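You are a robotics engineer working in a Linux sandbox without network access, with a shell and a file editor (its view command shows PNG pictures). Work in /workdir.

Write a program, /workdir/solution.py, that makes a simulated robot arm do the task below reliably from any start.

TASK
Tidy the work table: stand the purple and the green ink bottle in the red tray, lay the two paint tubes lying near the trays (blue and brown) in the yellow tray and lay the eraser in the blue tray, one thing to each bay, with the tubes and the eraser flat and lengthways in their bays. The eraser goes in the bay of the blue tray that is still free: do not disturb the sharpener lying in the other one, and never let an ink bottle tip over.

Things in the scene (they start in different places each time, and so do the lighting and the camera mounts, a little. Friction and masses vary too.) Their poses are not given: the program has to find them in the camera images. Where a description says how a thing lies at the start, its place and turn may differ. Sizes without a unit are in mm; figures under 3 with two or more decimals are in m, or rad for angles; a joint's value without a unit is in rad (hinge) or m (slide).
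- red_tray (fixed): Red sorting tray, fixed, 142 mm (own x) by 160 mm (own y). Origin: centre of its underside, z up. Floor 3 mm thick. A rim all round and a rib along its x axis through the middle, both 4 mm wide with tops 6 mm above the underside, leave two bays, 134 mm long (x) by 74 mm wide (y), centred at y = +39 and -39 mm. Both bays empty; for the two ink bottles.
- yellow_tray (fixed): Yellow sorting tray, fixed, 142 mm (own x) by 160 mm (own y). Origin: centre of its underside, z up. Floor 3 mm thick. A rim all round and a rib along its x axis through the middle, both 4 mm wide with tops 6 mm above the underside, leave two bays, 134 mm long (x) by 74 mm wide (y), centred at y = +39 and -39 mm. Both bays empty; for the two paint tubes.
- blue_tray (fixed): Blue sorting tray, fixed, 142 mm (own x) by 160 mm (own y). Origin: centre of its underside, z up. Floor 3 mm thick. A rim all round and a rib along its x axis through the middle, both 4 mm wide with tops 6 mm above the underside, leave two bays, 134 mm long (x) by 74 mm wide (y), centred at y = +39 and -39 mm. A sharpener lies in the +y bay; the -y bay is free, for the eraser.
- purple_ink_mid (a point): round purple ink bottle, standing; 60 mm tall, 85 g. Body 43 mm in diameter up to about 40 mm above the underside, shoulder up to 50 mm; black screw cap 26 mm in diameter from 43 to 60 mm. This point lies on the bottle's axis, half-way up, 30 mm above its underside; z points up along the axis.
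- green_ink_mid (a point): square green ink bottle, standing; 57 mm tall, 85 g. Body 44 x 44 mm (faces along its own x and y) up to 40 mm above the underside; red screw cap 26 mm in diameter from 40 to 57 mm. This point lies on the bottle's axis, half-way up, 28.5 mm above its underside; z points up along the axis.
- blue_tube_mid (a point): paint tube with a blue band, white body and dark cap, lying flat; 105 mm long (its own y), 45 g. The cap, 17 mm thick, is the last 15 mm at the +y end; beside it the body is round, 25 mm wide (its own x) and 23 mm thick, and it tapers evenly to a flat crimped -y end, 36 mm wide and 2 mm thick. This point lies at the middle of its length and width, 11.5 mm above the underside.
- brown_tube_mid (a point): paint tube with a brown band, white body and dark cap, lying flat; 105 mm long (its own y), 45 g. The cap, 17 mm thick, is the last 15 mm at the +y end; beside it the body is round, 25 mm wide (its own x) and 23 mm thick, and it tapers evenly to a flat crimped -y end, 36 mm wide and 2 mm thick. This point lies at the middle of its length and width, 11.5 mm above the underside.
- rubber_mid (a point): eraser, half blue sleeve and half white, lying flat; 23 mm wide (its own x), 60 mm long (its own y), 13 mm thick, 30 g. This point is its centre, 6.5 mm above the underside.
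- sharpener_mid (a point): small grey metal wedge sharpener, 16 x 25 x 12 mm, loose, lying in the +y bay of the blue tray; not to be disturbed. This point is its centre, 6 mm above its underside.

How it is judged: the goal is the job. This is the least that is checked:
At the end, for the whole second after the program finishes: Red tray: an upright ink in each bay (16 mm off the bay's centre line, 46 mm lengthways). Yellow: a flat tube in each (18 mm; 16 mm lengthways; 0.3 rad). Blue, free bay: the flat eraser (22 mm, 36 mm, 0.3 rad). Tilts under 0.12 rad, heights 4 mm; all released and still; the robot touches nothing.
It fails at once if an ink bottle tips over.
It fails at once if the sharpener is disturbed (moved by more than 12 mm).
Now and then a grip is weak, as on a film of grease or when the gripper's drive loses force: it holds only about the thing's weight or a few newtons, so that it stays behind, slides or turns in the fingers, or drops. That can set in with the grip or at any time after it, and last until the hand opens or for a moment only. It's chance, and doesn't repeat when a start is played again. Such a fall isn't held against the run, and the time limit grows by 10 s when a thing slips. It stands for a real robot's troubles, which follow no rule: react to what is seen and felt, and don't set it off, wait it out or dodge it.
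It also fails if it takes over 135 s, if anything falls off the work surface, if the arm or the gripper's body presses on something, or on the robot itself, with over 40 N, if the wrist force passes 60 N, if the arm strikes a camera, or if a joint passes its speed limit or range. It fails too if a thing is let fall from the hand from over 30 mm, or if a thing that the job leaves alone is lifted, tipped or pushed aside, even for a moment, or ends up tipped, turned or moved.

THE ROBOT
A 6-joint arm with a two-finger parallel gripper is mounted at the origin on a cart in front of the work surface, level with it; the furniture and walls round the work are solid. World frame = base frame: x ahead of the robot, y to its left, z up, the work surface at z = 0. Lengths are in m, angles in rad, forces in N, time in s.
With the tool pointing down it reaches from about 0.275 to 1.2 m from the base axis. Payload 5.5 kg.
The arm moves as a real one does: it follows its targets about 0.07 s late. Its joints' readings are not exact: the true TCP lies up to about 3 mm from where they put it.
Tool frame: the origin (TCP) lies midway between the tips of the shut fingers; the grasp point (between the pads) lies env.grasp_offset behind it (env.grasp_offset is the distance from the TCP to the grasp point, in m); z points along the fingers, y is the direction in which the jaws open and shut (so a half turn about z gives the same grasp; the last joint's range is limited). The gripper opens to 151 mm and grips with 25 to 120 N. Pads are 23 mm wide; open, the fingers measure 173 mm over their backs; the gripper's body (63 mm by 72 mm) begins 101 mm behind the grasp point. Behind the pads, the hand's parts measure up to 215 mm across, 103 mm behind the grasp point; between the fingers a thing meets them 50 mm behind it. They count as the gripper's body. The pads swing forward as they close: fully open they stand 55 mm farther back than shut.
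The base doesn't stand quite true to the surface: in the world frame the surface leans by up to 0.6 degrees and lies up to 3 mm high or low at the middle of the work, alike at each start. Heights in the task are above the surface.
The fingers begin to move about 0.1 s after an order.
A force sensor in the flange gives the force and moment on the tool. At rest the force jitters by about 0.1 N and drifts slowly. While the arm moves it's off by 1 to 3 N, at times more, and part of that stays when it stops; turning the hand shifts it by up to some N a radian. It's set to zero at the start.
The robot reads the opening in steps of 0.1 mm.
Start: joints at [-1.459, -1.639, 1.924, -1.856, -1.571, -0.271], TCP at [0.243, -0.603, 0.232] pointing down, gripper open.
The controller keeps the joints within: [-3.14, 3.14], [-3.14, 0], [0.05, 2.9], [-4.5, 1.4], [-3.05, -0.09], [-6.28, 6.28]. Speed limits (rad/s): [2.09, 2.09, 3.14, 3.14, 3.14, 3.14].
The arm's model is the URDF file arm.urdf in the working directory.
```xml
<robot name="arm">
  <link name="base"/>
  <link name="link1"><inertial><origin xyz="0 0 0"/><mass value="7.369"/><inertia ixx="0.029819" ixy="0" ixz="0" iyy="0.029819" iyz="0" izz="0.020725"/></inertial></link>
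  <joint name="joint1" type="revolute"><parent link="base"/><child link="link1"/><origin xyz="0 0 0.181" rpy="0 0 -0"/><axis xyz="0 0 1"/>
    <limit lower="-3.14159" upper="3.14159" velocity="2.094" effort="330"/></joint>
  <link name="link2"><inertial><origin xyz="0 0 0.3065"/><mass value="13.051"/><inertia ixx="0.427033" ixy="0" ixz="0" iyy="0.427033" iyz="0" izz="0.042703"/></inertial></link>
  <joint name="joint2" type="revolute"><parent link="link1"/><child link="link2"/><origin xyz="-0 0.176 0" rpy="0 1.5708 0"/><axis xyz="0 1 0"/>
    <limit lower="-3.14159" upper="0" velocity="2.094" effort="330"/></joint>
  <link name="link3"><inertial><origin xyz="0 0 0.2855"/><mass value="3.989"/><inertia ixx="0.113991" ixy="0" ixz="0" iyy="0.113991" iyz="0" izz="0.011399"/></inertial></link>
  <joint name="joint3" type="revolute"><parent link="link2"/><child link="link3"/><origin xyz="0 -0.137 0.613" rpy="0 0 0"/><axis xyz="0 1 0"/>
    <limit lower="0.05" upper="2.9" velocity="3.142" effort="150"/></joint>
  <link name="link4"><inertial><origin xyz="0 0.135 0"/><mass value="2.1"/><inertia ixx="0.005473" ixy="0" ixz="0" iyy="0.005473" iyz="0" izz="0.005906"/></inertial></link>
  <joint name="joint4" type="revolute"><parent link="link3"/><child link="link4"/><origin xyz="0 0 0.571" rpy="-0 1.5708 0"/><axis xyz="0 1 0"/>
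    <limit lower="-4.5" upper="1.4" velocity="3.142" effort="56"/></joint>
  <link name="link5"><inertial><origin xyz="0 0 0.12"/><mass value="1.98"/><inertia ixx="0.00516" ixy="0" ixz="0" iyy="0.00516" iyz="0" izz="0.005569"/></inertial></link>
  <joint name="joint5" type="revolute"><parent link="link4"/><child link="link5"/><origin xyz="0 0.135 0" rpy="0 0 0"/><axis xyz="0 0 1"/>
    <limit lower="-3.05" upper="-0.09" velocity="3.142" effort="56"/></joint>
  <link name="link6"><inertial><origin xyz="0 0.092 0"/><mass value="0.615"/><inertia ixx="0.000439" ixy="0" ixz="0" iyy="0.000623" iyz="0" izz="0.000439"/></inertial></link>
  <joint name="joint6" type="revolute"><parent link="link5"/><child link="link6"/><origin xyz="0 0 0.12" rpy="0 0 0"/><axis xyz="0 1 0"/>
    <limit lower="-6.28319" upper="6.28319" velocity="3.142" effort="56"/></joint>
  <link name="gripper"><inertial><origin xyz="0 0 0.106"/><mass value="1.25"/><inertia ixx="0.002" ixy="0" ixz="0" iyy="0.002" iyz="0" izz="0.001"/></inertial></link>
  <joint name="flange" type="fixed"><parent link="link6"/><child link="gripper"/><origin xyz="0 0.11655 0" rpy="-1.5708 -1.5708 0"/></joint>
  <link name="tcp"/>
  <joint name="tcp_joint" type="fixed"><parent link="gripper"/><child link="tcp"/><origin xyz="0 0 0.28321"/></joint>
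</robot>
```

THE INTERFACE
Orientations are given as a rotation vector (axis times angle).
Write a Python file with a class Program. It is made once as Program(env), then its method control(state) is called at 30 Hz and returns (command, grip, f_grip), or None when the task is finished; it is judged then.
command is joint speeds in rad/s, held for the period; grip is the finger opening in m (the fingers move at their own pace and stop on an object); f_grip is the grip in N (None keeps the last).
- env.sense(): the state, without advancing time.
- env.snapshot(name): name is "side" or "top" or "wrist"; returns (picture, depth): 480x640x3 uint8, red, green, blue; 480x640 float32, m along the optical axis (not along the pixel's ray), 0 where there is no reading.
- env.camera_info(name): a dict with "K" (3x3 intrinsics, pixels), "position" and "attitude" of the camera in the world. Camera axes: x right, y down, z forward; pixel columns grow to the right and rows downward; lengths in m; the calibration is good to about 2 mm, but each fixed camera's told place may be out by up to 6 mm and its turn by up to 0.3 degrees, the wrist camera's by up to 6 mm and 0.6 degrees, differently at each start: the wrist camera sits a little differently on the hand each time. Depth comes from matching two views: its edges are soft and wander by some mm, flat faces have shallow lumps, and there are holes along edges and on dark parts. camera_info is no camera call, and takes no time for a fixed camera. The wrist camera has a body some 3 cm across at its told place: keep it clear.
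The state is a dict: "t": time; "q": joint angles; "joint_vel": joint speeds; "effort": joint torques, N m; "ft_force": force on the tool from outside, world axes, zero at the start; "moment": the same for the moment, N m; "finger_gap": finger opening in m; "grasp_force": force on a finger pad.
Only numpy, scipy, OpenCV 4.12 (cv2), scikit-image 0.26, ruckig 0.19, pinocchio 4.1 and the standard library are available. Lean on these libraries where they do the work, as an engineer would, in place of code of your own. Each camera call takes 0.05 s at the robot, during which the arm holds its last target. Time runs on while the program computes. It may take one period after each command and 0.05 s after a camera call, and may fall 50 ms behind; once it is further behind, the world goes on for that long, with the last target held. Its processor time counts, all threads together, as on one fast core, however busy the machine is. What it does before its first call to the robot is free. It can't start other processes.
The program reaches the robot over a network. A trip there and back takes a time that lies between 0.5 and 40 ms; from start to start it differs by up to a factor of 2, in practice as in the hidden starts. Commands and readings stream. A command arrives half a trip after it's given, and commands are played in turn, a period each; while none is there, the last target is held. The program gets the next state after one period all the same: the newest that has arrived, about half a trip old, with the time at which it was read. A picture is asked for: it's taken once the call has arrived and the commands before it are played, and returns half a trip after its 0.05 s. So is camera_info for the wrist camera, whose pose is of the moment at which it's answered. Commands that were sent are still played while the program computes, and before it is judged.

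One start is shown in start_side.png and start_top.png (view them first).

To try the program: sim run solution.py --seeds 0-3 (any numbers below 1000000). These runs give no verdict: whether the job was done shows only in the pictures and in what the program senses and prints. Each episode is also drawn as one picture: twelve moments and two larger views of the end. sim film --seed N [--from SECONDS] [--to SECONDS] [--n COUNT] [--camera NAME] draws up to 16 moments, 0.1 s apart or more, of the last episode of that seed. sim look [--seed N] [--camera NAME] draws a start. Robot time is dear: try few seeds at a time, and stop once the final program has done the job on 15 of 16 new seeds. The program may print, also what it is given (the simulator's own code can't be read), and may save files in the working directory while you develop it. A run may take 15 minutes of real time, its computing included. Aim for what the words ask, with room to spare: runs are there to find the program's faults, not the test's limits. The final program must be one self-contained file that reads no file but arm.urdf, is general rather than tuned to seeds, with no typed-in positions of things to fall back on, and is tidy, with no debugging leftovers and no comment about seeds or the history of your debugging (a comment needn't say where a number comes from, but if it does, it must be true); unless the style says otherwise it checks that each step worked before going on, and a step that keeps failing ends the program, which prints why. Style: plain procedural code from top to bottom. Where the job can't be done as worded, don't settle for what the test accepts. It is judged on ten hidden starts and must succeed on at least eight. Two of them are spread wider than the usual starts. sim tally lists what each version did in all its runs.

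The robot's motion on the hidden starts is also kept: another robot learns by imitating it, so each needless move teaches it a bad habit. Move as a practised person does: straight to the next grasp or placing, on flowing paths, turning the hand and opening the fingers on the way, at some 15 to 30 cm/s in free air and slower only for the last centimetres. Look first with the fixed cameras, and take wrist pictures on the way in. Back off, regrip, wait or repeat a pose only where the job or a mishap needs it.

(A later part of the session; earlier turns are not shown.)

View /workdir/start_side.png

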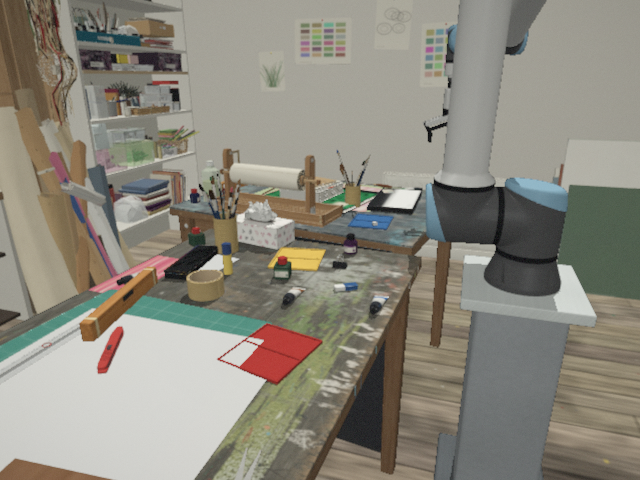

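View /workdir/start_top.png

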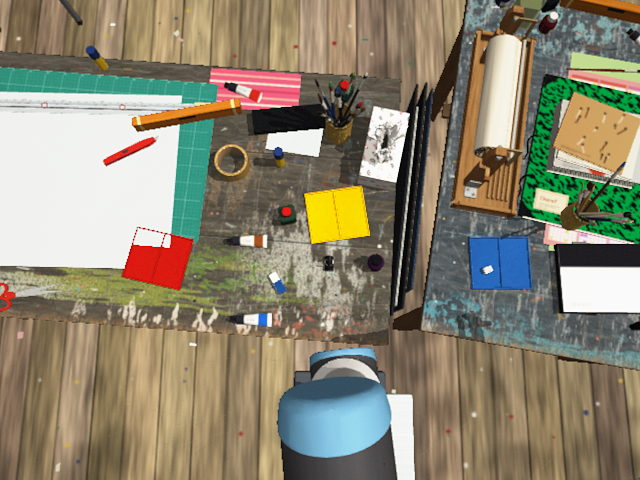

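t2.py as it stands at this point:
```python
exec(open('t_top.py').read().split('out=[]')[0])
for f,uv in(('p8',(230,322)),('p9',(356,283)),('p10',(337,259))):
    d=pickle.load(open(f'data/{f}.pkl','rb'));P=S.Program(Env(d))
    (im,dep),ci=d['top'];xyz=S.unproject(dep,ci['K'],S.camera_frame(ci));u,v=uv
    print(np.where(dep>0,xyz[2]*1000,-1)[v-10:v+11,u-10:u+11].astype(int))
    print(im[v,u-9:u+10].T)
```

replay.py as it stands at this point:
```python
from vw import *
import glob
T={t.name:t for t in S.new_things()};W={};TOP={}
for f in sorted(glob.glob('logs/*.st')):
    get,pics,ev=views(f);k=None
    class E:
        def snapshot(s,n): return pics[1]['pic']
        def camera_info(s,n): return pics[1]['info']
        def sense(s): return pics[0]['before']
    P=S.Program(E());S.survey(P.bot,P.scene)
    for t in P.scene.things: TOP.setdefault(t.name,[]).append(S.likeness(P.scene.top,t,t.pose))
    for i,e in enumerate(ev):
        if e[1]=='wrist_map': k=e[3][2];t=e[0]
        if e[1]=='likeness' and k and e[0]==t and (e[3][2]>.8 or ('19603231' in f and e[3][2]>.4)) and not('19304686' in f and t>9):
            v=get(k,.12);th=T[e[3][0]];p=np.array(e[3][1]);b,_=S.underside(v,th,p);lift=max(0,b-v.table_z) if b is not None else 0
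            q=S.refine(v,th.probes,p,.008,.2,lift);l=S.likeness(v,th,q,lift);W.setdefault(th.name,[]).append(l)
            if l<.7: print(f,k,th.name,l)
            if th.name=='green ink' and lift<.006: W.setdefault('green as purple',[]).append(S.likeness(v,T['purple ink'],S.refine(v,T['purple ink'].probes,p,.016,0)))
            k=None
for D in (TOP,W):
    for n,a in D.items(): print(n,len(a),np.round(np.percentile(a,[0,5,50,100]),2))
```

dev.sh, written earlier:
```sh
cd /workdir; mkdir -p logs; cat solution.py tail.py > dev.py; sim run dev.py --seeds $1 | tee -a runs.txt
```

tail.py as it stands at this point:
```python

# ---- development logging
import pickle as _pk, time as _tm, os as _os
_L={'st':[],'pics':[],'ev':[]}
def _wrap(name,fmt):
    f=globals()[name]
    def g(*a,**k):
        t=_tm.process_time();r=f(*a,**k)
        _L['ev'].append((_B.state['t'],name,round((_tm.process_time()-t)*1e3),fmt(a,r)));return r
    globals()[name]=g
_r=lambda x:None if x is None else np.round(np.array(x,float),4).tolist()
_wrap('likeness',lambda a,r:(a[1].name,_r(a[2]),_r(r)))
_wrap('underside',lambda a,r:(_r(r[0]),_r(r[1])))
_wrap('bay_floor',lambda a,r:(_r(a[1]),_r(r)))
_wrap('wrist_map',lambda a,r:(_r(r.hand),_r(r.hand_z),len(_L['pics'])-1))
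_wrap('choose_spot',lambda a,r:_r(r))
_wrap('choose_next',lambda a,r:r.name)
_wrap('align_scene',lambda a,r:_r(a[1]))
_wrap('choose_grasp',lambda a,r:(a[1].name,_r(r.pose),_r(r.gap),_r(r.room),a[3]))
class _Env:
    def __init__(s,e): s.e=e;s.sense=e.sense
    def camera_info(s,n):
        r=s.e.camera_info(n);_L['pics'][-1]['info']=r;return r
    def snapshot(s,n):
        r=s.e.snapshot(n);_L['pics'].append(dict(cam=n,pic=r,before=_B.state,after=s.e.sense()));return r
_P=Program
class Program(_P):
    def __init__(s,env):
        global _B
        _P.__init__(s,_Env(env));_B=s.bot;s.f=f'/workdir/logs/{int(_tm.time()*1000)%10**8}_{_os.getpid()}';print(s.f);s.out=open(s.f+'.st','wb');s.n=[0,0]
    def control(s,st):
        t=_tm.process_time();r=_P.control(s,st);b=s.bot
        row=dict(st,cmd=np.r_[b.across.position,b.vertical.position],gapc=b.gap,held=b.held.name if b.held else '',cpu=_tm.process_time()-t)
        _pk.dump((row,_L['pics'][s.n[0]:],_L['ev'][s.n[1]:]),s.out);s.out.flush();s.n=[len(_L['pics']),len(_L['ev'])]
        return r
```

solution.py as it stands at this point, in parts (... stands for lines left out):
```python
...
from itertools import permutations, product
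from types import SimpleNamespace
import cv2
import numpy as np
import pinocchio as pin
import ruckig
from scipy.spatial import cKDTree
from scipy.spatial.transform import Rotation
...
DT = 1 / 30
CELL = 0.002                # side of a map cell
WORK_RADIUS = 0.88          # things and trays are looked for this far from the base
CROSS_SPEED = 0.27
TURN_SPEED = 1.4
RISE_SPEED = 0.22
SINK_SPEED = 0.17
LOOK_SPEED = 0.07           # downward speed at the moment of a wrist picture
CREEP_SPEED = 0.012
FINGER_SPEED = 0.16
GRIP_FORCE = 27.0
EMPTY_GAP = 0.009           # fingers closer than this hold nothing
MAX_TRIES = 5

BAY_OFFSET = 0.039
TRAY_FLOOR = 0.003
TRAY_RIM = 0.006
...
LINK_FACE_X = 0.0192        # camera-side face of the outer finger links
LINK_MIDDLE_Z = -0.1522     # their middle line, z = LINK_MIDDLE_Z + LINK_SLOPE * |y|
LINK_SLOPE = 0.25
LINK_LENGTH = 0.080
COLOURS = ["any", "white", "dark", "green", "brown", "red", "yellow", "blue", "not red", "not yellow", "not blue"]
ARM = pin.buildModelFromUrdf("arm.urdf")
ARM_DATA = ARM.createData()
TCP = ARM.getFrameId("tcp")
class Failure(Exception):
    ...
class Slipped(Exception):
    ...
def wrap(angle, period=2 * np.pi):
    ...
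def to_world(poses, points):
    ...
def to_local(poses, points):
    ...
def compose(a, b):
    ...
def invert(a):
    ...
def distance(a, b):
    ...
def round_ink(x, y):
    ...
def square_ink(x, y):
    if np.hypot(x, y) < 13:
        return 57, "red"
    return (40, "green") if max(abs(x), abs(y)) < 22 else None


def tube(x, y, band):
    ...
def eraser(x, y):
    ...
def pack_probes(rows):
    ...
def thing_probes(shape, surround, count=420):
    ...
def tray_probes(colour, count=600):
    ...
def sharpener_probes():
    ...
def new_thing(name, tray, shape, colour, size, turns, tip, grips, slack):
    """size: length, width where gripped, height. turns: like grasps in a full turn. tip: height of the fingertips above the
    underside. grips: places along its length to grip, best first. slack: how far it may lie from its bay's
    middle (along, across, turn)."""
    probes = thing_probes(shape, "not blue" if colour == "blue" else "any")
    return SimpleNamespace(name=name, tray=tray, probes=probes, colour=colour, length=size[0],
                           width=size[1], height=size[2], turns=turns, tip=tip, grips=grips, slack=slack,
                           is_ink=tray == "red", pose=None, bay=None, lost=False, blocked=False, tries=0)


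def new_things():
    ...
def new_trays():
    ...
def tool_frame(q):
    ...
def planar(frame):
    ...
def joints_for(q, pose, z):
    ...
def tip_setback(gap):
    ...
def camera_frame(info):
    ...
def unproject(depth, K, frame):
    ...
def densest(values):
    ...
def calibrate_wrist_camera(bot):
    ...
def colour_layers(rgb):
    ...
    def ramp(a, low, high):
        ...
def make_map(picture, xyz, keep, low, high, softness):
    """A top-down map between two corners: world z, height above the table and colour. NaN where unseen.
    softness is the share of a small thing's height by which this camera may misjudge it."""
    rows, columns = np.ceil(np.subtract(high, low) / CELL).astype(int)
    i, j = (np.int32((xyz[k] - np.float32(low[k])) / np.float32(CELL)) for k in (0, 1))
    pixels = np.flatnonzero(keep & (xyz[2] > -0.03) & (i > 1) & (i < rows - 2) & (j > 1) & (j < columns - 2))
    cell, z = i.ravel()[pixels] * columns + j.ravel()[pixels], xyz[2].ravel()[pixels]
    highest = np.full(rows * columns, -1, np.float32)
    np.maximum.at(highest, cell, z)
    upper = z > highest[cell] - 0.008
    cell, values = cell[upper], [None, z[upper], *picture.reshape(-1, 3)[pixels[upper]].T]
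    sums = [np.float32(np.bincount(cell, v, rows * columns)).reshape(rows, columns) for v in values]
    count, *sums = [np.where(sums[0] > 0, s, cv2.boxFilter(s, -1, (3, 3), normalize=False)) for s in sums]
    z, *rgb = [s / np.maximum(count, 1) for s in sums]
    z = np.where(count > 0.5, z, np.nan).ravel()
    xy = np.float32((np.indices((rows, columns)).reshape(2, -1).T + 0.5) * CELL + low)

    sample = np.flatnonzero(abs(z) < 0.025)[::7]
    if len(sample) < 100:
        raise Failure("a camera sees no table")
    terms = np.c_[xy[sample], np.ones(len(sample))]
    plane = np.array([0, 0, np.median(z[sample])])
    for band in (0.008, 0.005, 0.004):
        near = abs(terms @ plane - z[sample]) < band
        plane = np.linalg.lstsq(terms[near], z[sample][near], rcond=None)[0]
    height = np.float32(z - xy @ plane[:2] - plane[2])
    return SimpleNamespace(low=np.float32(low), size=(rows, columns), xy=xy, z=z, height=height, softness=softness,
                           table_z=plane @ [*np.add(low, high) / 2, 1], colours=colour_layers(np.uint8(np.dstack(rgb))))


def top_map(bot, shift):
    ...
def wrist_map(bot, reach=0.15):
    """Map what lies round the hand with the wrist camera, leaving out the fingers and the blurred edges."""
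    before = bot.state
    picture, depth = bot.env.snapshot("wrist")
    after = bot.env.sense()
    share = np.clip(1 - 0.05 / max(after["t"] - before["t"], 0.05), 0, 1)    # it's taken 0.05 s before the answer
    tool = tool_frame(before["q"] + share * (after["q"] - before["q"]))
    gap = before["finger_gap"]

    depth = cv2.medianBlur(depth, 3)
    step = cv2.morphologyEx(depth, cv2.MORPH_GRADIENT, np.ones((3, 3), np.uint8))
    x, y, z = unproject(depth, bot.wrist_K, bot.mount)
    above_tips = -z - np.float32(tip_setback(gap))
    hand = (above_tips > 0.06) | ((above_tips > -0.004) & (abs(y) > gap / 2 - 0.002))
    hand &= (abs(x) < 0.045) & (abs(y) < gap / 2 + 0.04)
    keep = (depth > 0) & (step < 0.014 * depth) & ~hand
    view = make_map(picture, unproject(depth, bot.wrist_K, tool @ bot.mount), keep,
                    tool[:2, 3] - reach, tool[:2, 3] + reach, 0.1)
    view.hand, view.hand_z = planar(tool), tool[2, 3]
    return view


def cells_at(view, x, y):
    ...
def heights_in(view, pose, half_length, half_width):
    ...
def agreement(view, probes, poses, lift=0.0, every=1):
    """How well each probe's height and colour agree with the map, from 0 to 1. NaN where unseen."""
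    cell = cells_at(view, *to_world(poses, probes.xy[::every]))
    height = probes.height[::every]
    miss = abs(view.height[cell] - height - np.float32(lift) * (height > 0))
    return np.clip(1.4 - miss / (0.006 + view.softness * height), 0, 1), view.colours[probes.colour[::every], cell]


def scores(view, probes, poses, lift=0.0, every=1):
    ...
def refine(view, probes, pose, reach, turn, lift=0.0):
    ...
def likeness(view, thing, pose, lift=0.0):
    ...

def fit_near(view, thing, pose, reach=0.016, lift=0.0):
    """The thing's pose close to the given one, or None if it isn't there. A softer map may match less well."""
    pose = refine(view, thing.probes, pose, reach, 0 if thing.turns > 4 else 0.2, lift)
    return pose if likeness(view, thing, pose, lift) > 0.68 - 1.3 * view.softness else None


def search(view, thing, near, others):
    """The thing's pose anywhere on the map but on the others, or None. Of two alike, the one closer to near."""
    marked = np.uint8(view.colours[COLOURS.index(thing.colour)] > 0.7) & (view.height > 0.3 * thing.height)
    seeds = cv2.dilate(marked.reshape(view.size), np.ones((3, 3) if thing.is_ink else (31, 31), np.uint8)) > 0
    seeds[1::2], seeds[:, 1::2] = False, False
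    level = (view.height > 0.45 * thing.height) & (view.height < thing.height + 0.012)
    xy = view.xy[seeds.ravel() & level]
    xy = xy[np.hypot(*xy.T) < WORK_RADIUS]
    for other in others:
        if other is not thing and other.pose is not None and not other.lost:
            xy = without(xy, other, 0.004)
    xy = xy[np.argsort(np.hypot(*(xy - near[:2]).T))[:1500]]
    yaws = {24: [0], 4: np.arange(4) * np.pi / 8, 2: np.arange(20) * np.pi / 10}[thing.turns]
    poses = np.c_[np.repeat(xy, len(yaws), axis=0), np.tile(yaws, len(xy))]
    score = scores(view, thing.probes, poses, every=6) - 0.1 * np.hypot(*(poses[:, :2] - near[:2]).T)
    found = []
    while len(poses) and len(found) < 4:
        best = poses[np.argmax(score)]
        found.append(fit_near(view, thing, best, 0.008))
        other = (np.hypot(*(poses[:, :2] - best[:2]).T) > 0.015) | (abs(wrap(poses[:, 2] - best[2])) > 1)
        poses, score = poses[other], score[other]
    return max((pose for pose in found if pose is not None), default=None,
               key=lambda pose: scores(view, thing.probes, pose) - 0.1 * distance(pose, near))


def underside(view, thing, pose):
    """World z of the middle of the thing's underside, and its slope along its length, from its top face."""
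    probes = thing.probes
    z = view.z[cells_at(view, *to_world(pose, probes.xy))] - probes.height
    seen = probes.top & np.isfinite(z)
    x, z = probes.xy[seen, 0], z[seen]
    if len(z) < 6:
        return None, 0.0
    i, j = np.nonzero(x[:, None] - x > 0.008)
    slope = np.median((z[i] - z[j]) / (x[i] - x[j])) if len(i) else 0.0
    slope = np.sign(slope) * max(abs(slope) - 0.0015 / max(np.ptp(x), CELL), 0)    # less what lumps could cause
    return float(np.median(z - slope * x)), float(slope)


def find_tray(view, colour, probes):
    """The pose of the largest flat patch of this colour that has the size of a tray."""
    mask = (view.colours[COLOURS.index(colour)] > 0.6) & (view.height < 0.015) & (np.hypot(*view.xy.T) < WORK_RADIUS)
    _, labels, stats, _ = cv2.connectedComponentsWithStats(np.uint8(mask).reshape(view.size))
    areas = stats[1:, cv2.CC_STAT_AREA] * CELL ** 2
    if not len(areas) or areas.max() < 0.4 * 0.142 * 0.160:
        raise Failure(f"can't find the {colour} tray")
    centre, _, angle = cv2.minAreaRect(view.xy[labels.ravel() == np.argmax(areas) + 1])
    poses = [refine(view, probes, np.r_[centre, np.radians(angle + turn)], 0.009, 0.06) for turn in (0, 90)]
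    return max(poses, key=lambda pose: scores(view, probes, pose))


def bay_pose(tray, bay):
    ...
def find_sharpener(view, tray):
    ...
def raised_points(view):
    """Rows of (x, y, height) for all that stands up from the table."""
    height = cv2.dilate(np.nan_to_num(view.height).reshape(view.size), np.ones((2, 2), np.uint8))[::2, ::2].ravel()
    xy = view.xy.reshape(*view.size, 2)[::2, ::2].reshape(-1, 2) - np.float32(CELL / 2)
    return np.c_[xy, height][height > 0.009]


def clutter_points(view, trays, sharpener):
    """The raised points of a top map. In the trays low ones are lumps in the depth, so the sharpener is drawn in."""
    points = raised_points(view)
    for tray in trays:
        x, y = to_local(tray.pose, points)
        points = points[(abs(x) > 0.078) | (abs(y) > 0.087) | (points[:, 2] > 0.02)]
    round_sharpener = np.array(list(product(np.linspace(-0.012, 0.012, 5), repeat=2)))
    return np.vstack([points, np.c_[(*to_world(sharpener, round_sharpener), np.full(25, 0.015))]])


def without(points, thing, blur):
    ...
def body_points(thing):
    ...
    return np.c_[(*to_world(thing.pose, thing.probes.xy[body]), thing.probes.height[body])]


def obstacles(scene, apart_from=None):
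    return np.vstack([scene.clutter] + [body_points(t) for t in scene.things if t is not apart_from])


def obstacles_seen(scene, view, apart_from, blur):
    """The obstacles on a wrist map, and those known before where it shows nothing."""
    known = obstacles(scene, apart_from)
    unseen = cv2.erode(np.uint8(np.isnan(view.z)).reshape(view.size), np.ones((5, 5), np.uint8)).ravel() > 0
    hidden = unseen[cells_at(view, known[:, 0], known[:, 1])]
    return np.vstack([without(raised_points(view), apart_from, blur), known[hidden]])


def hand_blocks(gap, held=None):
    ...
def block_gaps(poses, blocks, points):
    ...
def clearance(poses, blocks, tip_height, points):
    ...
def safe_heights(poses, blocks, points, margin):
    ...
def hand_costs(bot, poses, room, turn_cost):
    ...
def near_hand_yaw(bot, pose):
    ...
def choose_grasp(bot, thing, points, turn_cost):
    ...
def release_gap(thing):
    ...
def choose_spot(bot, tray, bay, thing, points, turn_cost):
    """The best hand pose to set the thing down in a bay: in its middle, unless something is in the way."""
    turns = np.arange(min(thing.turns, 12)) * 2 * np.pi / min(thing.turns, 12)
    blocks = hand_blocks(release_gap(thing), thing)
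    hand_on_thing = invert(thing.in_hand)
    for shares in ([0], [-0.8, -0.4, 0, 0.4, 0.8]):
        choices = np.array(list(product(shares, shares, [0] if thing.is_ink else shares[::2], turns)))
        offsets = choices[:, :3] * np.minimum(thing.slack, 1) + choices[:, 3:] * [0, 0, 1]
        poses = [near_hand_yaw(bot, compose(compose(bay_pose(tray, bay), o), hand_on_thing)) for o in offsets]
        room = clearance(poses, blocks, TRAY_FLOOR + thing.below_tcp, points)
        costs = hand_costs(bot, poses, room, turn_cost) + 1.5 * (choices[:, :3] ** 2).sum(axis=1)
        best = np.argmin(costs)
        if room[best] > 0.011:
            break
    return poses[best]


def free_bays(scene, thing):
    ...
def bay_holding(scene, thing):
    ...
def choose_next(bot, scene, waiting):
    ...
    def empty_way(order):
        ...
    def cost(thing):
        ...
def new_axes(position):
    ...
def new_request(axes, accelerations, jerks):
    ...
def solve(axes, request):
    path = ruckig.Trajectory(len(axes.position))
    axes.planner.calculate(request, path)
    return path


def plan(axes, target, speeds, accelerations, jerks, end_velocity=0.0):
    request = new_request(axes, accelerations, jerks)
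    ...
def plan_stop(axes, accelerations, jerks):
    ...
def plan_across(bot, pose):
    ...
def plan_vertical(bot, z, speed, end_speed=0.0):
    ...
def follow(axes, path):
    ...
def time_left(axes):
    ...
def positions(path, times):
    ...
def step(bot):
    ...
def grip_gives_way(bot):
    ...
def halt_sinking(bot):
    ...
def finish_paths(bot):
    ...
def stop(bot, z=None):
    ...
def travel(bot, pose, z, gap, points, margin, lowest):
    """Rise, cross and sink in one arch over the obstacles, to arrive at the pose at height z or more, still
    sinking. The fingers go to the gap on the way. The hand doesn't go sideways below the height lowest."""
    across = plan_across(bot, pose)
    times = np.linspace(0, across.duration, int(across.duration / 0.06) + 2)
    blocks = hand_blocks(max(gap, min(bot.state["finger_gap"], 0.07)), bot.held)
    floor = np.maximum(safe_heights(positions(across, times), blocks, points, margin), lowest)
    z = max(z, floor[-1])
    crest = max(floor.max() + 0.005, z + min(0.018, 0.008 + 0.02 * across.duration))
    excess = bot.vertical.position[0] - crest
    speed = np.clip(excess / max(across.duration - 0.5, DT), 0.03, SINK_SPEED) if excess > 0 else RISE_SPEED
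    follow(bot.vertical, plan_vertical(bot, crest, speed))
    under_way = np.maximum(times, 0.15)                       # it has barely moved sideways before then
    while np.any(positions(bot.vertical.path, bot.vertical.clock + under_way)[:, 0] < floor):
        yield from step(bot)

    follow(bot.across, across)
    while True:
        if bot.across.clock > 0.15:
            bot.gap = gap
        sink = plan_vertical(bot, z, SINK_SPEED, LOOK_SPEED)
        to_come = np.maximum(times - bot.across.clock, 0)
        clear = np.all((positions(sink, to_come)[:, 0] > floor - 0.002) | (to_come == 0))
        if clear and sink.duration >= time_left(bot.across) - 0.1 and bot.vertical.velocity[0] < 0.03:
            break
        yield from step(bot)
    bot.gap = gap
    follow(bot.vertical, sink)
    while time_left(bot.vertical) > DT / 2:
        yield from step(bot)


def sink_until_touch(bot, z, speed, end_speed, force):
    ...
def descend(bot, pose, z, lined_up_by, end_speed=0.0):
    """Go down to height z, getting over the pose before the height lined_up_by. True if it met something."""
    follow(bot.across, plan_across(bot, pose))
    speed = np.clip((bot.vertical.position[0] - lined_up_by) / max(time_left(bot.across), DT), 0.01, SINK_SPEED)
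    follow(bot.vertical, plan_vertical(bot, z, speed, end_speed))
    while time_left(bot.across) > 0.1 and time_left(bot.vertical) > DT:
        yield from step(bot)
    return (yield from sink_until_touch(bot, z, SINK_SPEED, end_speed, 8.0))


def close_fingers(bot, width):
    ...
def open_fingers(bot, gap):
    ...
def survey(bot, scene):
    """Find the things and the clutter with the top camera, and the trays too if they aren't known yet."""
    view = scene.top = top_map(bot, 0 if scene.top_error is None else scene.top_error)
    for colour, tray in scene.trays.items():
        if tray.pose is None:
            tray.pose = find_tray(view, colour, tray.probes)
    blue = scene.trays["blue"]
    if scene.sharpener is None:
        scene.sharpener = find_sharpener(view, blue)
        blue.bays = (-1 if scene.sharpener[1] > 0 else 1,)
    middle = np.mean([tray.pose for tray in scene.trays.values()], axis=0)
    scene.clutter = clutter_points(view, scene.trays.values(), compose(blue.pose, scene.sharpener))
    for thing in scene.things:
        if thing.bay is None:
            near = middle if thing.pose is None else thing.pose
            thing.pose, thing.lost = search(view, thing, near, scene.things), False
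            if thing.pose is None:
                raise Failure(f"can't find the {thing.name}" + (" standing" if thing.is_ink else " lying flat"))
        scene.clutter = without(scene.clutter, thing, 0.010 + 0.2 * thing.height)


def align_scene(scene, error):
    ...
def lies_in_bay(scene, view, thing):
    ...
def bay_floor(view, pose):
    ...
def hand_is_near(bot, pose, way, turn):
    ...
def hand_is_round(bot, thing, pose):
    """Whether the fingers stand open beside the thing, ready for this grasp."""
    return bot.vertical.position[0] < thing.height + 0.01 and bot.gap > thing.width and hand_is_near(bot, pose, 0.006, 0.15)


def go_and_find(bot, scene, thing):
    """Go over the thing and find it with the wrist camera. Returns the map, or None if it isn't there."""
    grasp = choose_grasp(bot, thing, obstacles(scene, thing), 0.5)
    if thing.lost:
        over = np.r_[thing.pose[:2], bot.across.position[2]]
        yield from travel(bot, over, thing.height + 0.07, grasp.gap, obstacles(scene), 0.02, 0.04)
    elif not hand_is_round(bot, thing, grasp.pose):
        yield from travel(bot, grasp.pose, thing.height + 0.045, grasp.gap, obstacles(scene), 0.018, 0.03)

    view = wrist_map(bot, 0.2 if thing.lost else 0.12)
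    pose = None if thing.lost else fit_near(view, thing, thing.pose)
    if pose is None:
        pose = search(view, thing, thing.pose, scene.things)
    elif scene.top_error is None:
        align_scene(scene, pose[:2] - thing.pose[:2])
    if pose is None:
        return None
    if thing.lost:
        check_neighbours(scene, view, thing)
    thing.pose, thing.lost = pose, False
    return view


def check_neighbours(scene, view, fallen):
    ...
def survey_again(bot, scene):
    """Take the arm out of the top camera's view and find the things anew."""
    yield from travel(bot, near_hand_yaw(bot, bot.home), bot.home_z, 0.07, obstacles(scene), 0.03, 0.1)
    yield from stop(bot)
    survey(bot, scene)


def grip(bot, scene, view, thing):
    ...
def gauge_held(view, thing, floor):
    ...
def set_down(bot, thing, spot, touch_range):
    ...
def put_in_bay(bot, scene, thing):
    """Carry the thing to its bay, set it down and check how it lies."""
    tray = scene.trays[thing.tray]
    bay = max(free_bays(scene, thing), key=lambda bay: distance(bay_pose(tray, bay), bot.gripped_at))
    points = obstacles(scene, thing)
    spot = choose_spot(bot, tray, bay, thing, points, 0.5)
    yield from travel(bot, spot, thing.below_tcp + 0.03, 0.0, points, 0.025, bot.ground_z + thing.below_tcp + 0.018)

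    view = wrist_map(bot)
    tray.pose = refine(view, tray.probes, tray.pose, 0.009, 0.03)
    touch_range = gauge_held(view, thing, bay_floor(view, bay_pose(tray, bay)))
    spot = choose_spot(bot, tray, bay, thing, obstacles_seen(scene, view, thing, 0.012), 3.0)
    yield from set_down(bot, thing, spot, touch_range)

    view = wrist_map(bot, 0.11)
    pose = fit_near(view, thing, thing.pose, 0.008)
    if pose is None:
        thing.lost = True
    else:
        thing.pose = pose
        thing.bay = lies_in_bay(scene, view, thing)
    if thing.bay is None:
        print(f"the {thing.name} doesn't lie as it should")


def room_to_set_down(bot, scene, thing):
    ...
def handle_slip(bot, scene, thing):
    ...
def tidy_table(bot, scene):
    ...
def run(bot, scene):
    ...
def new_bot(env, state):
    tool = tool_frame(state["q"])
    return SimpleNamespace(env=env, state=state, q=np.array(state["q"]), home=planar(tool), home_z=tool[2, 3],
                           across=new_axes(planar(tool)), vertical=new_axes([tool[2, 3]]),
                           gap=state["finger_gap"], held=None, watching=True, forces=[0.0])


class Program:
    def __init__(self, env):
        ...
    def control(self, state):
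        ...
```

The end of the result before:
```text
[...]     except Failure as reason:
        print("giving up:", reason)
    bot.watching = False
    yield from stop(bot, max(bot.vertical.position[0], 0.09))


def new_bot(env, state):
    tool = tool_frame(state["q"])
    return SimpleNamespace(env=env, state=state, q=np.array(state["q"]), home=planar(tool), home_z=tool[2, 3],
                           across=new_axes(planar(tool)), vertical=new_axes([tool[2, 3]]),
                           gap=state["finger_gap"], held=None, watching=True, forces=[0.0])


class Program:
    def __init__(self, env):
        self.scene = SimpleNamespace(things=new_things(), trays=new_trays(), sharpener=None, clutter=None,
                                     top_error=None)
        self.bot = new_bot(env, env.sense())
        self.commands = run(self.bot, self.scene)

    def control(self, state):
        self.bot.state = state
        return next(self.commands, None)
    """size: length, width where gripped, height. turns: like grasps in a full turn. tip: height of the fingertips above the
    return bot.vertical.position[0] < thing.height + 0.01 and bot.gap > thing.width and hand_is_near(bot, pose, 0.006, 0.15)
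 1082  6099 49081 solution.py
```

```bash
cd /workdir; cat > t2.py <<'E'
exec(open('t_top.py').read().split('out=[]')[0])
f=sorted(glob.glob('data/p*.pkl'))[22]
d=pickle.load(open(f,'rb'));P=S.Program(Env(d));v=S.top_map(P.bot,0)
h=v.height.reshape(v.size);c=cv2.applyColorMap(np.uint8(np.clip((np.nan_to_num(h)+.01)/.04,0,1)*255),cv2.COLORMAP_TURBO)
b=np.uint8(v.colours[7].reshape(v.size)*255);b=np.dstack([b]*3)
cv2.imwrite('m.png',cv2.resize(np.vstack([c[::-1,::-1][100:340],b[::-1,::-1][100:340]]),None,fx=2,fy=2,interpolation=0))
o=S.likeness
def l(v,t,p,li=0):
    r=o(v,t,p,li);print(t.name,p,r);return r
S.likeness=l
print(S.search(v,P.scene.things[2],np.array([.5,.05,0]),[]))
E
python t2.py
```

View /workdir/m.png

```text
blue tube [0.8   0.173 1.825] 0.20000000298023224
blue tube [0.802 0.203 4.242] 0.20000000298023224
blue tube [ 0.463 -0.062  5.459] 0.20000000298023224
blue tube [0.802 0.188 1.95 ] 0.20000000298023224
None
```

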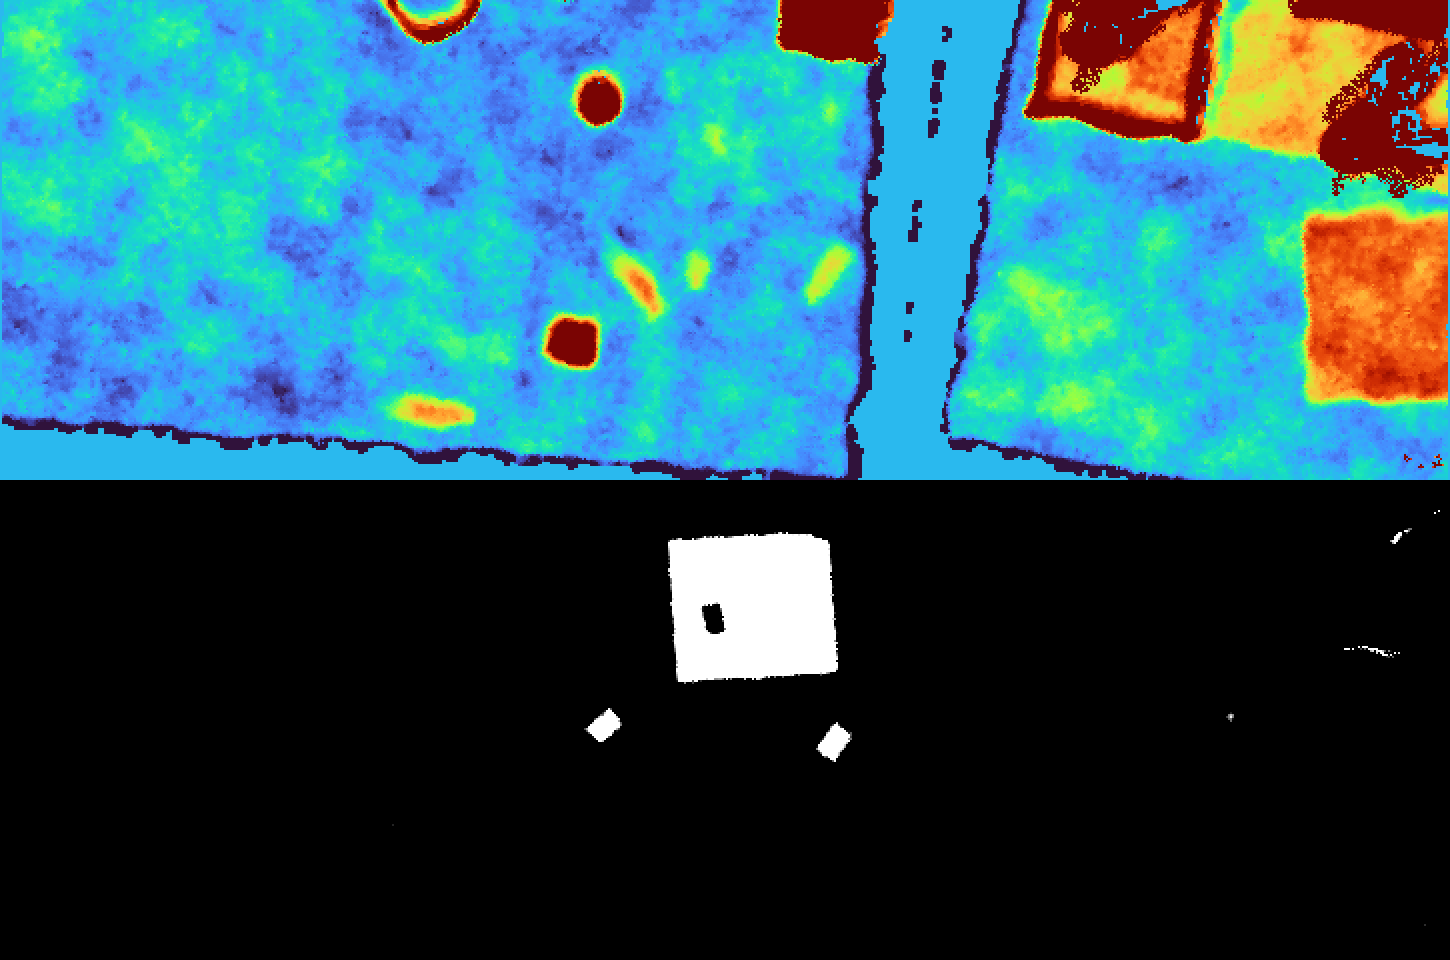

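```bash
cd /workdir; python - <<'E'
s=open('solution.py').read()
def rep(a,b):
    global s
    assert s.count(a)==1,a
    s=s.replace(a,b)
def between(a,b,new):
    global s
    i=s.index(a);j=s.index(b,i);s=s[:i]+new+s[j:]
between('def search(','    for other in others:','''def patches(view, mask):
    """For each cell, the label and the area of the connected patch of the mask in which it lies. 0 outside."""
    _, labels, stats, _ = cv2.connectedComponentsWithStats(np.uint8(mask).reshape(view.size))
    return labels.ravel(), mask * stats[labels.ravel(), cv2.CC_STAT_AREA] * CELL ** 2


def places_to_try(view, thing):
    """Cells where the thing's middle may be: raised, and by a patch of its colour that is small or raised too."""
    _, area = patches(view, view.colours[COLOURS.index(thing.colour)] > 0.6)
    marked = (area > 8e-5) & ((area < 2e-3) | (view.height > 0.7 * thing.height))
    reach = 3 if thing.is_ink else int(0.7 * thing.length / CELL)
    close = cv2.dilate(np.uint8(marked).reshape(view.size), np.ones((reach, reach), np.uint8)) > 0
    close[1::2], close[:, 1::2] = False, False
    level = (view.height > 0.6 * thing.height - 0.006) & (view.height < thing.height + 0.015)
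    xy = view.xy[close.ravel() & level]
    return xy[np.hypot(*xy.T) < WORK_RADIUS]


def search(view, thing, near, others):
    """The thing's pose anywhere on the map but on the others, or None. Of two alike, the one closer to near."""
    xy = places_to_try(view, thing)
''')
rep('.T))[:1500]]','.T))[:2000]]')
rep('while len(poses) and len(found) < 4:','while len(poses) and len(found) < 5:')
between('    mask = (view.colours[COLOURS.index(colour)]','    poses = [refine(view, probes, np.r_','''    flat = (view.height < 0.02) & (np.hypot(*view.xy.T) < WORK_RADIUS)
    labels, area = patches(view, flat & (view.colours[COLOURS.index(colour)] > 0.6))
    if area.max() < 0.4 * 0.142 * 0.160:
        raise Failure(f"can't find the {colour} tray")
    centre, _, angle = cv2.minAreaRect(view.xy[labels == labels[np.argmax(area)]])
''')
rep('(0.006 + view.softness * height)','(view.softness * (0.04 + height))')
rep('tool[:2, 3] + reach, 0.1)','tool[:2, 3] + reach, 0.13)')
rep('''    softness is the share of a small thing's height by which this camera may misjudge it.''','''    softness scales how far this camera may misjudge a height.''')
open('solution.py','w').write(s)
E
mv old/p*.pkl data/; cat > stress.py <<'E'
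exec(open('t_top.py').read().split('out=[]')[0])
import copy,multiprocessing as mp
TH=S.new_things()
S.new_things=lambda:copy.deepcopy(TH)
def go(d):
    P=S.Program(Env(d));t=time.process_time()
    try: S.survey(P.bot,P.scene)
    except S.Failure as e: return str(e)
    P.scene.t=time.process_time()-t
    return P.scene
def one(f):
    d=pickle.load(open(f,'rb'));ref=go(d);rng=np.random.default_rng(abs(hash(f))%1000);out=[]
    if isinstance(ref,str): return [f+ref],0
    for k in range(5):
        (im,dep),ci=d['top'];l=cv2.GaussianBlur(rng.normal(size=dep.shape),(0,0),7);l*=.0025/l.std()
        g=rng.uniform(.6,1.25);tint=rng.uniform(.93,1.07,3);add=rng.uniform(-5,20)
        e=dict(d);e['top']=((np.uint8(np.clip(im*g*tint+add,0,255)),np.float32(np.where(dep>0,dep+l,0))),ci);s=go(e)
        tag=f'{f[-10:]} g{g:.2f} {tint} +{add:.0f} '
        if isinstance(s,str): out.append(tag+s);continue
        for a,b in zip(ref.things,s.things):
            dy=abs(S.wrap(a.pose[2]-b.pose[2],2*np.pi/(1 if a.turns==2 else a.turns)))
            if S.distance(a.pose,b.pose)>.008 or dy>.3: out.append(tag+f'{a.name} {S.distance(a.pose,b.pose):.3f} {dy:.2f}')
        for c in s.trays:
            a,b=ref.trays[c],s.trays[c]
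            if S.distance(a.pose,b.pose)>.005 or abs(S.wrap(a.pose[2]-b.pose[2],np.pi))>.06: out.append(tag+f'{c} tray {a.pose} {b.pose}')
        a,b=[S.bay_pose(x.trays['blue'],x.trays['blue'].bays[0]) for x in (ref,s)]
        if S.distance(a,b)>.02 or a[1]>ref.trays['blue'].pose[1]: out.append(tag+'bay')
    return out,ref.t
with mp.Pool(4) as p: R=p.map(one,sorted(glob.glob('data/p*.pkl')))
for o,t in R:
    for x in o: print(x)
print(len(R),np.mean([t for o,t in R]))
E
python stress.py; python replay.py
```

```text
ata/p0.pkl g0.71 [0.969 1.01  0.952] +4 green ink 0.001 0.31
582582.pkl g0.84 [0.948 0.976 0.947] +4 green ink 0.002 0.33
236575.pkl g0.92 [0.957 1.045 1.009] +-3 green ink 0.003 0.38
873558.pkl g0.96 [0.933 1.028 0.935] +16 green ink 0.002 0.40
230382.pkl g0.94 [0.959 1.048 1.06 ] +13 green ink 0.002 0.33
717369.pkl g0.80 [1.028 1.041 0.957] +0 green ink 0.001 0.30
881174.pkl g1.13 [0.984 1.001 1.04 ] +10 green ink 0.002 0.32
ata/p9.pkl g0.81 [1.066 1.061 1.055] +18 green ink 0.004 0.37
36 0.7048552989166669
logs/19603231_2314.st 3 green ink 0.6547585725784302
green ink 20 [0.8  0.8  0.91 0.98]
purple ink 20 [0.89 0.91 0.95 0.98]
blue tube 20 [0.93 0.96 0.98 1.  ]
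brown tube 20 [0.82 0.96 0.99 1.  ]
eraser 20 [0.98 0.98 1.   1.  ]
green ink 49 [0.65 1.   1.   1.  ]
green as purple 36 [0.   0.2  0.24 0.36]
purple ink 54 [0.98 1.   1.   1.  ]
blue tube 52 [0.97 0.99 1.   1.  ]
brown tube 44 [0.93 1.   1.   1.  ]
eraser 42 [0.99 0.99 1.   1.  ]
```

```bash
cd /workdir; python - <<'E'
s=open('solution.py').read()
def rep(a,b):
    global s
    assert s.count(a)==1,a
    s=s.replace(a,b)
def between(a,b,new):
    global s
    i=s.index(a);j=s.index(b,i);s=s[:i]+new+s[j:]
rep('''    return (40, "green") if max(abs(x), abs(y)) < 22 else None''','''    return (40, "green") if np.hypot(max(abs(x) - 18, 0), max(abs(y) - 18, 0)) < 4 else None''')
rep('0 if thing.turns > 4 else 0.2, lift)','{24: 0, 4: 0.5, 2: 0.2}[thing.turns], lift)')
rep('''    close[1::2], close[:, 1::2] = False, False
''','''    close[np.arange(view.size[0]) % 3 > 0] = False
    close[:, np.arange(view.size[1]) % 3 > 0] = False
''')
rep('reach = 3 if thing.is_ink','reach = 5 if thing.is_ink')
rep('.T))[:2000]]','.T))[:1200]]')
rep('    follow(bot.across, across)\n','    follow(bot.across, plan_across(bot, pose))\n')
rep('time_left(bot.across) - 0.1 and bot.vertical','time_left(bot.across) - 0.16 and bot.vertical')
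rep('sink = plan_vertical(bot, z, SINK_SPEED, LOOK_SPEED)','sink = plan_vertical(bot, z, SINK_SPEED, min(LOOK_SPEED * (0.7 if bot.held else 1), 6 * (crest - z)))')
rep('''        sink = plan_vertical(bot, z, SINK_SPEED, min(LOOK_SPEED * (0.7 if bot.held else 1), 6 * (crest - z)))''','''        sink = plan_vertical(bot, z, SINK_SPEED, end_speed)''')
rep('''    excess = bot.vertical''','''    end_speed = min(LOOK_SPEED * (0.7 if bot.held else 1), 6 * (crest - z))
    excess = bot.vertical''')
rep('LOOK_SPEED = 0.07 ','LOOK_SPEED = 0.10 ')
rep('thing.height + 0.045, grasp.gap','thing.height + 0.052, grasp.gap')
rep('''    yield from travel(bot, near_hand_yaw(bot, bot.home), bot.home_z, 0.07, obstacles(scene), 0.03, 0.1)''','''    aside = np.r_[bot.home[:2], bot.across.position[2]]
    yield from travel(bot, aside, bot.home[2], 0.07, obstacles(scene), 0.03, 0.1)''')
rep('home=planar(tool), home_z=tool[2, 3],','home=tool[:3, 3],')
rep('''    return bot.vertical.position[0] < thing.height + 0.01 and bot.gap > thing.width and hand_is_near(bot, pose, 0.006, 0.15)''','''    low = bot.vertical.position[0] < thing.height + 0.01
    return low and bot.gap > thing.width and hand_is_near(bot, pose, 0.006, 0.15)''')
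between('''    """size: length, width where gripped''','    probes = thing_probes','''    """colour: the colour that marks it. size: length, width where gripped, height. turns: number of like grasps
    in a full turn. tip: height of the fingertips above its underside. grips: places along its length to grip,
    best first. slack: how far it may lie from its bay's middle (along, across, turn)."""
''')
rep('''    """The best hand pose to set the thing down in a bay: in its middle, unless something is in the way."""''','''    """The best hand pose to set the thing down in a bay, and the room round the hand there. The thing goes in
    the middle unless something is in the way."""''')
rep('''            break
    return poses[best]''','''            break
    return poses[best], room[best]''')
rep('    spot = choose_spot(bot, tray, bay, thing, points, 0.5)','    spot, _ = choose_spot(bot, tray, bay, thing, points, 0.5)')
rep('''    spot = choose_spot(bot, tray, bay, thing, obstacles_seen(scene, view, thing, 0.012), 3.0)
''','''    spot, room = choose_spot(bot, tray, bay, thing, obstacles_seen(scene, view, thing, 0.012), 3.0)
    if room < -0.004 and touch_range[0] < touch_range[1] + 0.005:       # a thing hanging askew can block its own way
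        raise Failure(f"no room for the {thing.name} in its bay")
''')
open('solution.py','w').write(s)
E
sed -i "s/_wrap('choose_spot',lambda a,r:_r(r))/_wrap('choose_spot',lambda a,r:(_r(r[0]),_r(r[1])))/" tail.py
python stress.py | grep -v 'green ink 0.00'; cat > fuzz.py <<'E'
import solution as S,numpy as np
from types import SimpleNamespace as NS
rng=np.random.default_rng(0);bad=0;n=0;over=0
b=NS(across=S.new_axes([.4,0,0.]),vertical=S.new_axes([.1]))
for i in range(150000):
    sc=10**rng.uniform(-9,0);p=b.across.position+sc*rng.normal(size=3)*[.3,.3,1]*(rng.random(3)>.15);p=np.clip(p,-3,3)
    try:
        if rng.random()<.1: S.follow(b.across,S.plan_stop(b.across,[2.5,2.5,10.],[30.,30.,120.]));S.follow(b.vertical,S.plan_stop(b.vertical,[1.2],[12.]))
        else: S.follow(b.across,S.plan_across(b,p));S.follow(b.vertical,S.plan_vertical(b,b.vertical.position[0]+sc*rng.normal()*.1,rng.choice([.012,.01,.05,.17,.22]),rng.choice([0,.012,.07,.1])))
    except Exception as e: bad+=1;print(str(e)[:90]) if bad<4 else 0;continue
    for ax in(b.across,b.vertical):
        t=np.ceil(ax.path.duration*rng.choice([rng.random(),1,.95])*30)/30;x,ax.velocity,ax.acceleration=ax.path.at_time(t);ax.position=np.array(x)
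print('errors',bad)
q=np.array([-1.459,-1.639,1.924,-1.856,-1.571,-.271])
for r in(.5,.4,.35,.3,.27):
    for _ in range(5): q=S.joints_for(q,[r*.4,-r*.917,-1.],.06)
    print(r,q.round(2))
E
python fuzz.py
for s in 100 101 102 103 108 109 110 111 120 121 122 123; do f=$(sim look --seed $s --camera top | awk '{print $2}'); python - $f $s <<'E'
import sys,glob,pickle,cv2,numpy as np
im=cv2.imread(sys.argv[1])[...,::-1].astype(int);fs=[f for f in sorted(glob.glob('data/p*.pkl')) if len(f)>20]
e=[abs(pickle.load(open(f,'rb'))['top'][0][0]-im).mean() for f in fs];print(sys.argv[2],np.argmin(e),end=' | ')
E
done
```

```text
ata/p5.pkl g0.83 [1.02  0.944 1.044] +16 eraser 0.245 2.23
ata/p5.pkl g1.08 [0.956 0.969 1.067] +15 eraser 0.245 2.17
ata/p7.pkl g1.19 [1.056 0.961 1.046] +0 eraser 0.141 0.17
36 0.544310583777778

[ruckig] error in step 1, dof: 0 input: 
inp.synchronization = Synchronization.Phase
inp.
errors 1
0.5 [-1.51 -1.77  2.37 -2.17 -1.57 -0.51]
0.4 [-1.61 -2.01  2.51 -2.08 -1.57 -0.61]
0.35 [-1.68 -2.15  2.57 -1.99 -1.57 -0.68]
0.3 [-1.78 -2.33  2.62 -1.87 -1.57 -0.78]
0.27 [-1.86 -2.45  2.65 -1.77 -1.57 -0.86]
100 3 | 101 1 | 102 0 | 103 2 | 108 8 | 109 10 | 110 9 | 111 11 | 120 21 | 121 20 | 122 22 | 123 23 |
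```

```bash
cd /workdir; cat > t2.py <<'E'
exec(open('stress.py').read().split('def one')[0])
o=S.fit_near;C=[]
def fn(v,t,p,*a):
    r=o(v,t,p,*a)
    if t.name=='eraser' and r is not None: C.append((r.round(3),round(float(S.scores(v,t.probes,r)),2),round(S.likeness(v,t,r),2)))
    return r
S.fit_near=fn
rng=np.random.default_rng(0)
for f in('data/p5.pkl','data/p7.pkl'):
    d=pickle.load(open(f,'rb'));C.clear();ref=go(d);print(f,ref.trays['blue'].pose,ref.things[2].pose,C)
    for k in range(25):
        (im,dep),ci=d['top'];l=cv2.GaussianBlur(rng.normal(size=dep.shape),(0,0),7);l*=.0025/l.std()
        g=rng.uniform(.6,1.25);tint=rng.uniform(.93,1.07,3);add=rng.uniform(-5,20)
        e=dict(d);e['top']=((np.uint8(np.clip(im*g*tint+add,0,255)),np.float32(np.where(dep>0,dep+l,0))),ci);C.clear();s=go(e)
        if S.distance(s.things[4].pose,ref.things[4].pose)>.01: print(C)
E
python t2.py
```

```text
data/p5.pkl [ 0.605 -0.004  3.004] [0.47  0.15  5.125] [(array([0.342, 0.389, 4.356]), 0.93, 0.93), (array([0.47 , 0.178, 0.162]), 0.86, 0.78), (array([0.349, 0.411, 1.217]), 0.77, 0.74), (array([0.342, 0.393, 4.356]), 0.89, 0.93), (array([0.459, 0.163, 4.532]), 0.85, 0.95)]
[(array([0.341, 0.389, 4.359]), 0.83, 0.76), (array([0.446, 0.176, 3.274]), 0.78, 0.77), (array([0.461, 0.186, 1.288]), 0.79, 0.85), (array([0.459, 0.166, 5.045]), 0.79, 0.84), (array([0.47 , 0.179, 0.223]), 0.81, 0.78)]
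[(array([0.446, 0.177, 3.147]), 0.83, 0.93), (array([0.46 , 0.189, 1.163]), 0.87, 0.96), (array([0.459, 0.168, 4.715]), 0.81, 0.86), (array([0.469, 0.18 , 0.298]), 0.88, 0.91), (array([0.342, 0.391, 4.382]), 0.83, 0.67)]
[(array([0.343, 0.39 , 4.433]), 0.81, 0.77), (array([0.464, 0.187, 1.093]), 0.8, 0.88), (array([0.656, 0.062, 1.195]), 0.76, 0.94), (array([ 0.535, -0.07 ,  4.569]), 0.76, 0.87), (array([0.445, 0.173, 3.424]), 0.77, 0.77)]
[(array([0.342, 0.391, 4.386]), 0.85, 0.8), (array([0.468, 0.174, 5.933]), 0.84, 0.9), (array([0.472, 0.179, 0.064]), 0.88, 0.93), (array([0.458, 0.165, 4.634]), 0.84, 0.9), (array([0.47 , 0.19 , 5.913]), 0.76, 0.45)]
[(array([0.342, 0.39 , 4.372]), 0.86, 0.79), (array([0.454, 0.185, 1.713]), 0.83, 0.85), (array([0.459, 0.167, 5.186]), 0.83, 0.82), (array([0.446, 0.179, 3.1  ]), 0.81, 0.81), (array([0.464, 0.187, 0.788]), 0.85, 0.83)]
data/p7.pkl [ 0.455 -0.371  3.023] [0.479 0.237 3.754] [(array([0.378, 0.297, 5.025]), 0.95, 0.98), (array([0.503, 0.244, 4.78 ]), 0.83, 0.83), (array([0.369, 0.322, 1.841]), 0.79, 0.71), (array([0.374, 0.309, 1.753]), 0.75, 0.77), (array([ 0.806,  0.201, -0.206]), 0.75, 0.7)]
[(array([0.503, 0.243, 4.869]), 0.84, 0.88), (array([0.378, 0.297, 5.014]), 0.85, 0.76), (array([0.498, 0.242, 4.074]), 0.8, 0.84), (array([ 0.396, -0.441,  5.058]), 0.77, 0.84), (array([0.811, 0.184, 4.853]), 0.75, 0.43)]
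```

```bash
cd /workdir; python - <<'E'
s=open('solution.py').read()
def rep(a,b):
    global s
    assert s.count(a)==1,a
    s=s.replace(a,b)
def between(a,b,new):
    global s
    i=s.index(a);j=s.index(b,i);s=s[:i]+new+s[j:]
between('def search(','def underside','''def search(view, thing, near, taken):
    """The thing's pose anywhere on the map but on the taken points, or None. Of two alike, the closer to near."""
    taken = cKDTree(taken[:, :2])
    xy = places_to_try(view, thing)
    xy = xy[taken.query(xy)[0] > 0.01]
    xy = xy[np.argsort(np.hypot(*(xy - near[:2]).T))[:1200]]
    yaws = {24: [0], 4: np.arange(4) * np.pi / 8, 2: np.arange(20) * np.pi / 10}[thing.turns]
    poses = np.c_[np.repeat(xy, len(yaws), axis=0), np.tile(yaws, len(xy))]
    score = scores(view, thing.probes, poses, every=6) - 0.1 * np.hypot(*(poses[:, :2] - near[:2]).T)
    found = []
    for _ in range(5):
        if not len(poses):
            break
        best = poses[np.argmax(score)]
        pose = fit_near(view, thing, best, 0.008)
        if pose is not None and np.mean(taken.query(body_points(thing, pose)[:, :2])[0] < 0.004) < 0.2:
            found.append(pose)
        other = (np.hypot(*(poses[:, :2] - best[:2]).T) > 0.015) | (abs(wrap(poses[:, 2] - best[2])) > 1)
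        poses, score = poses[other], score[other]
    return max(found, default=None, key=lambda pose: scores(view, thing.probes, pose) - 0.1 * distance(pose, near))


''')
between('def clutter_points','def obstacles_seen','''def clutter_points(view, trays):
    """The raised points of a top map, but for low ones in the trays, which are lumps in the depth."""
    points = raised_points(view)
    for tray in trays:
        x, y = to_local(tray.pose, points)
        points = points[(abs(x) > 0.078) | (abs(y) > 0.087) | (points[:, 2] > 0.02)]
    return points


def body_points(thing, pose):
    body = thing.probes.height > 0
    return np.c_[(*to_world(pose, thing.probes.xy[body]), thing.probes.height[body])]


def without(points, thing, blur):
    """The points that are farther than blur from the thing."""
    body = cKDTree(body_points(thing, thing.pose)[:, :2])
    return points[body.query(points[:, :2], distance_upper_bound=blur)[0] > blur]


def known_bodies(scene, apart_from=None):
    """Points on the sharpener and on the things found so far."""
    patch = scene.sharpener[:2] + np.array(list(product(np.linspace(-0.012, 0.012, 7), repeat=2)))
    sharpener = np.c_[(*to_world(scene.trays["blue"].pose, patch), np.full(len(patch), 0.015))]
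    return np.vstack([sharpener] + [body_points(thing, thing.pose) for thing in scene.things
                                    if thing is not apart_from and thing.pose is not None])


def obstacles(scene, apart_from=None):
    return np.vstack([scene.clutter, known_bodies(scene, apart_from)])


''')
rep('scene.trays.values(), compose(blue.pose, scene.sharpener))','scene.trays.values())')
rep('near, scene.things), False','near, known_bodies(scene, thing)), False')
rep('thing.pose, scene.things)','thing.pose, known_bodies(scene, thing))')
rep('''    axes.planner.calculate(request, path)
''','''    try:
        axes.planner.calculate(request, path)
    except ruckig.RuckigError:                                # a numerical corner case; it goes with the acceleration
        request.current_acceleration = [0.0] * len(axes.position)
        axes.planner.calculate(request, path)
''')
rep('# a numerical corner case; it goes with the acceleration','# a rare numerical corner case')
open('solution.py','w').write(s)
E
python stress.py | grep -v 'green ink 0.00'; python fuzz.py | head -2; bash dev.sh 103,111,122,11
```

```text
ata/p6.pkl g0.65 [1.07  1.054 0.941] +9 eraser 0.028 3.11
36 0.5675780544166669
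errors 0
0.5 [-1.51 -1.77  2.37 -2.17 -1.57 -0.51]
seed 103: ran (34.23 s, 0.38 s of it while the program computed)
  peaks (forces smoothed over 0.04 s; joint_speed as a share of its limit): {'wrist_N': 12.68, 'joint_speed': 0.44}
  printed:
    /workdir/logs/20286681_3060
    all five things are in their bays
seed 111: ran (34.87 s, 0.4 s of it while the program computed)
  peaks (forces smoothed over 0.04 s; joint_speed as a share of its limit): {'wrist_N': 14.17, 'joint_speed': 0.42}
  printed:
    /workdir/logs/20286685_3066
    all five things are in their bays
seed 122: ran (32.42 s, 0.29 s of it while the program computed)
  peaks (forces smoothed over 0.04 s; joint_speed as a share of its limit): {'wrist_N': 14.21, 'joint_speed': 0.44}
  printed:
    /workdir/logs/20286622_3065
    all five things are in their bays
seed 11: ran (34.19 s, 0.24 s of it while the program computed)
  peaks (forces smoothed over 0.04 s; joint_speed as a share of its limit): {'wrist_N': 14.2, 'joint_speed': 0.56}
  printed:
    /workdir/logs/20287124_3070
    all five things are in their bays
seed 11 drawn, picture: /workdir/pics/film_61_11.png
seed 103 drawn, picture: /workdir/pics/film_61_103.png
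seed 111 drawn, picture: /workdir/pics/film_61_111.png
seed 122 drawn, picture: /workdir/pics/film_61_122.png
4 run
```

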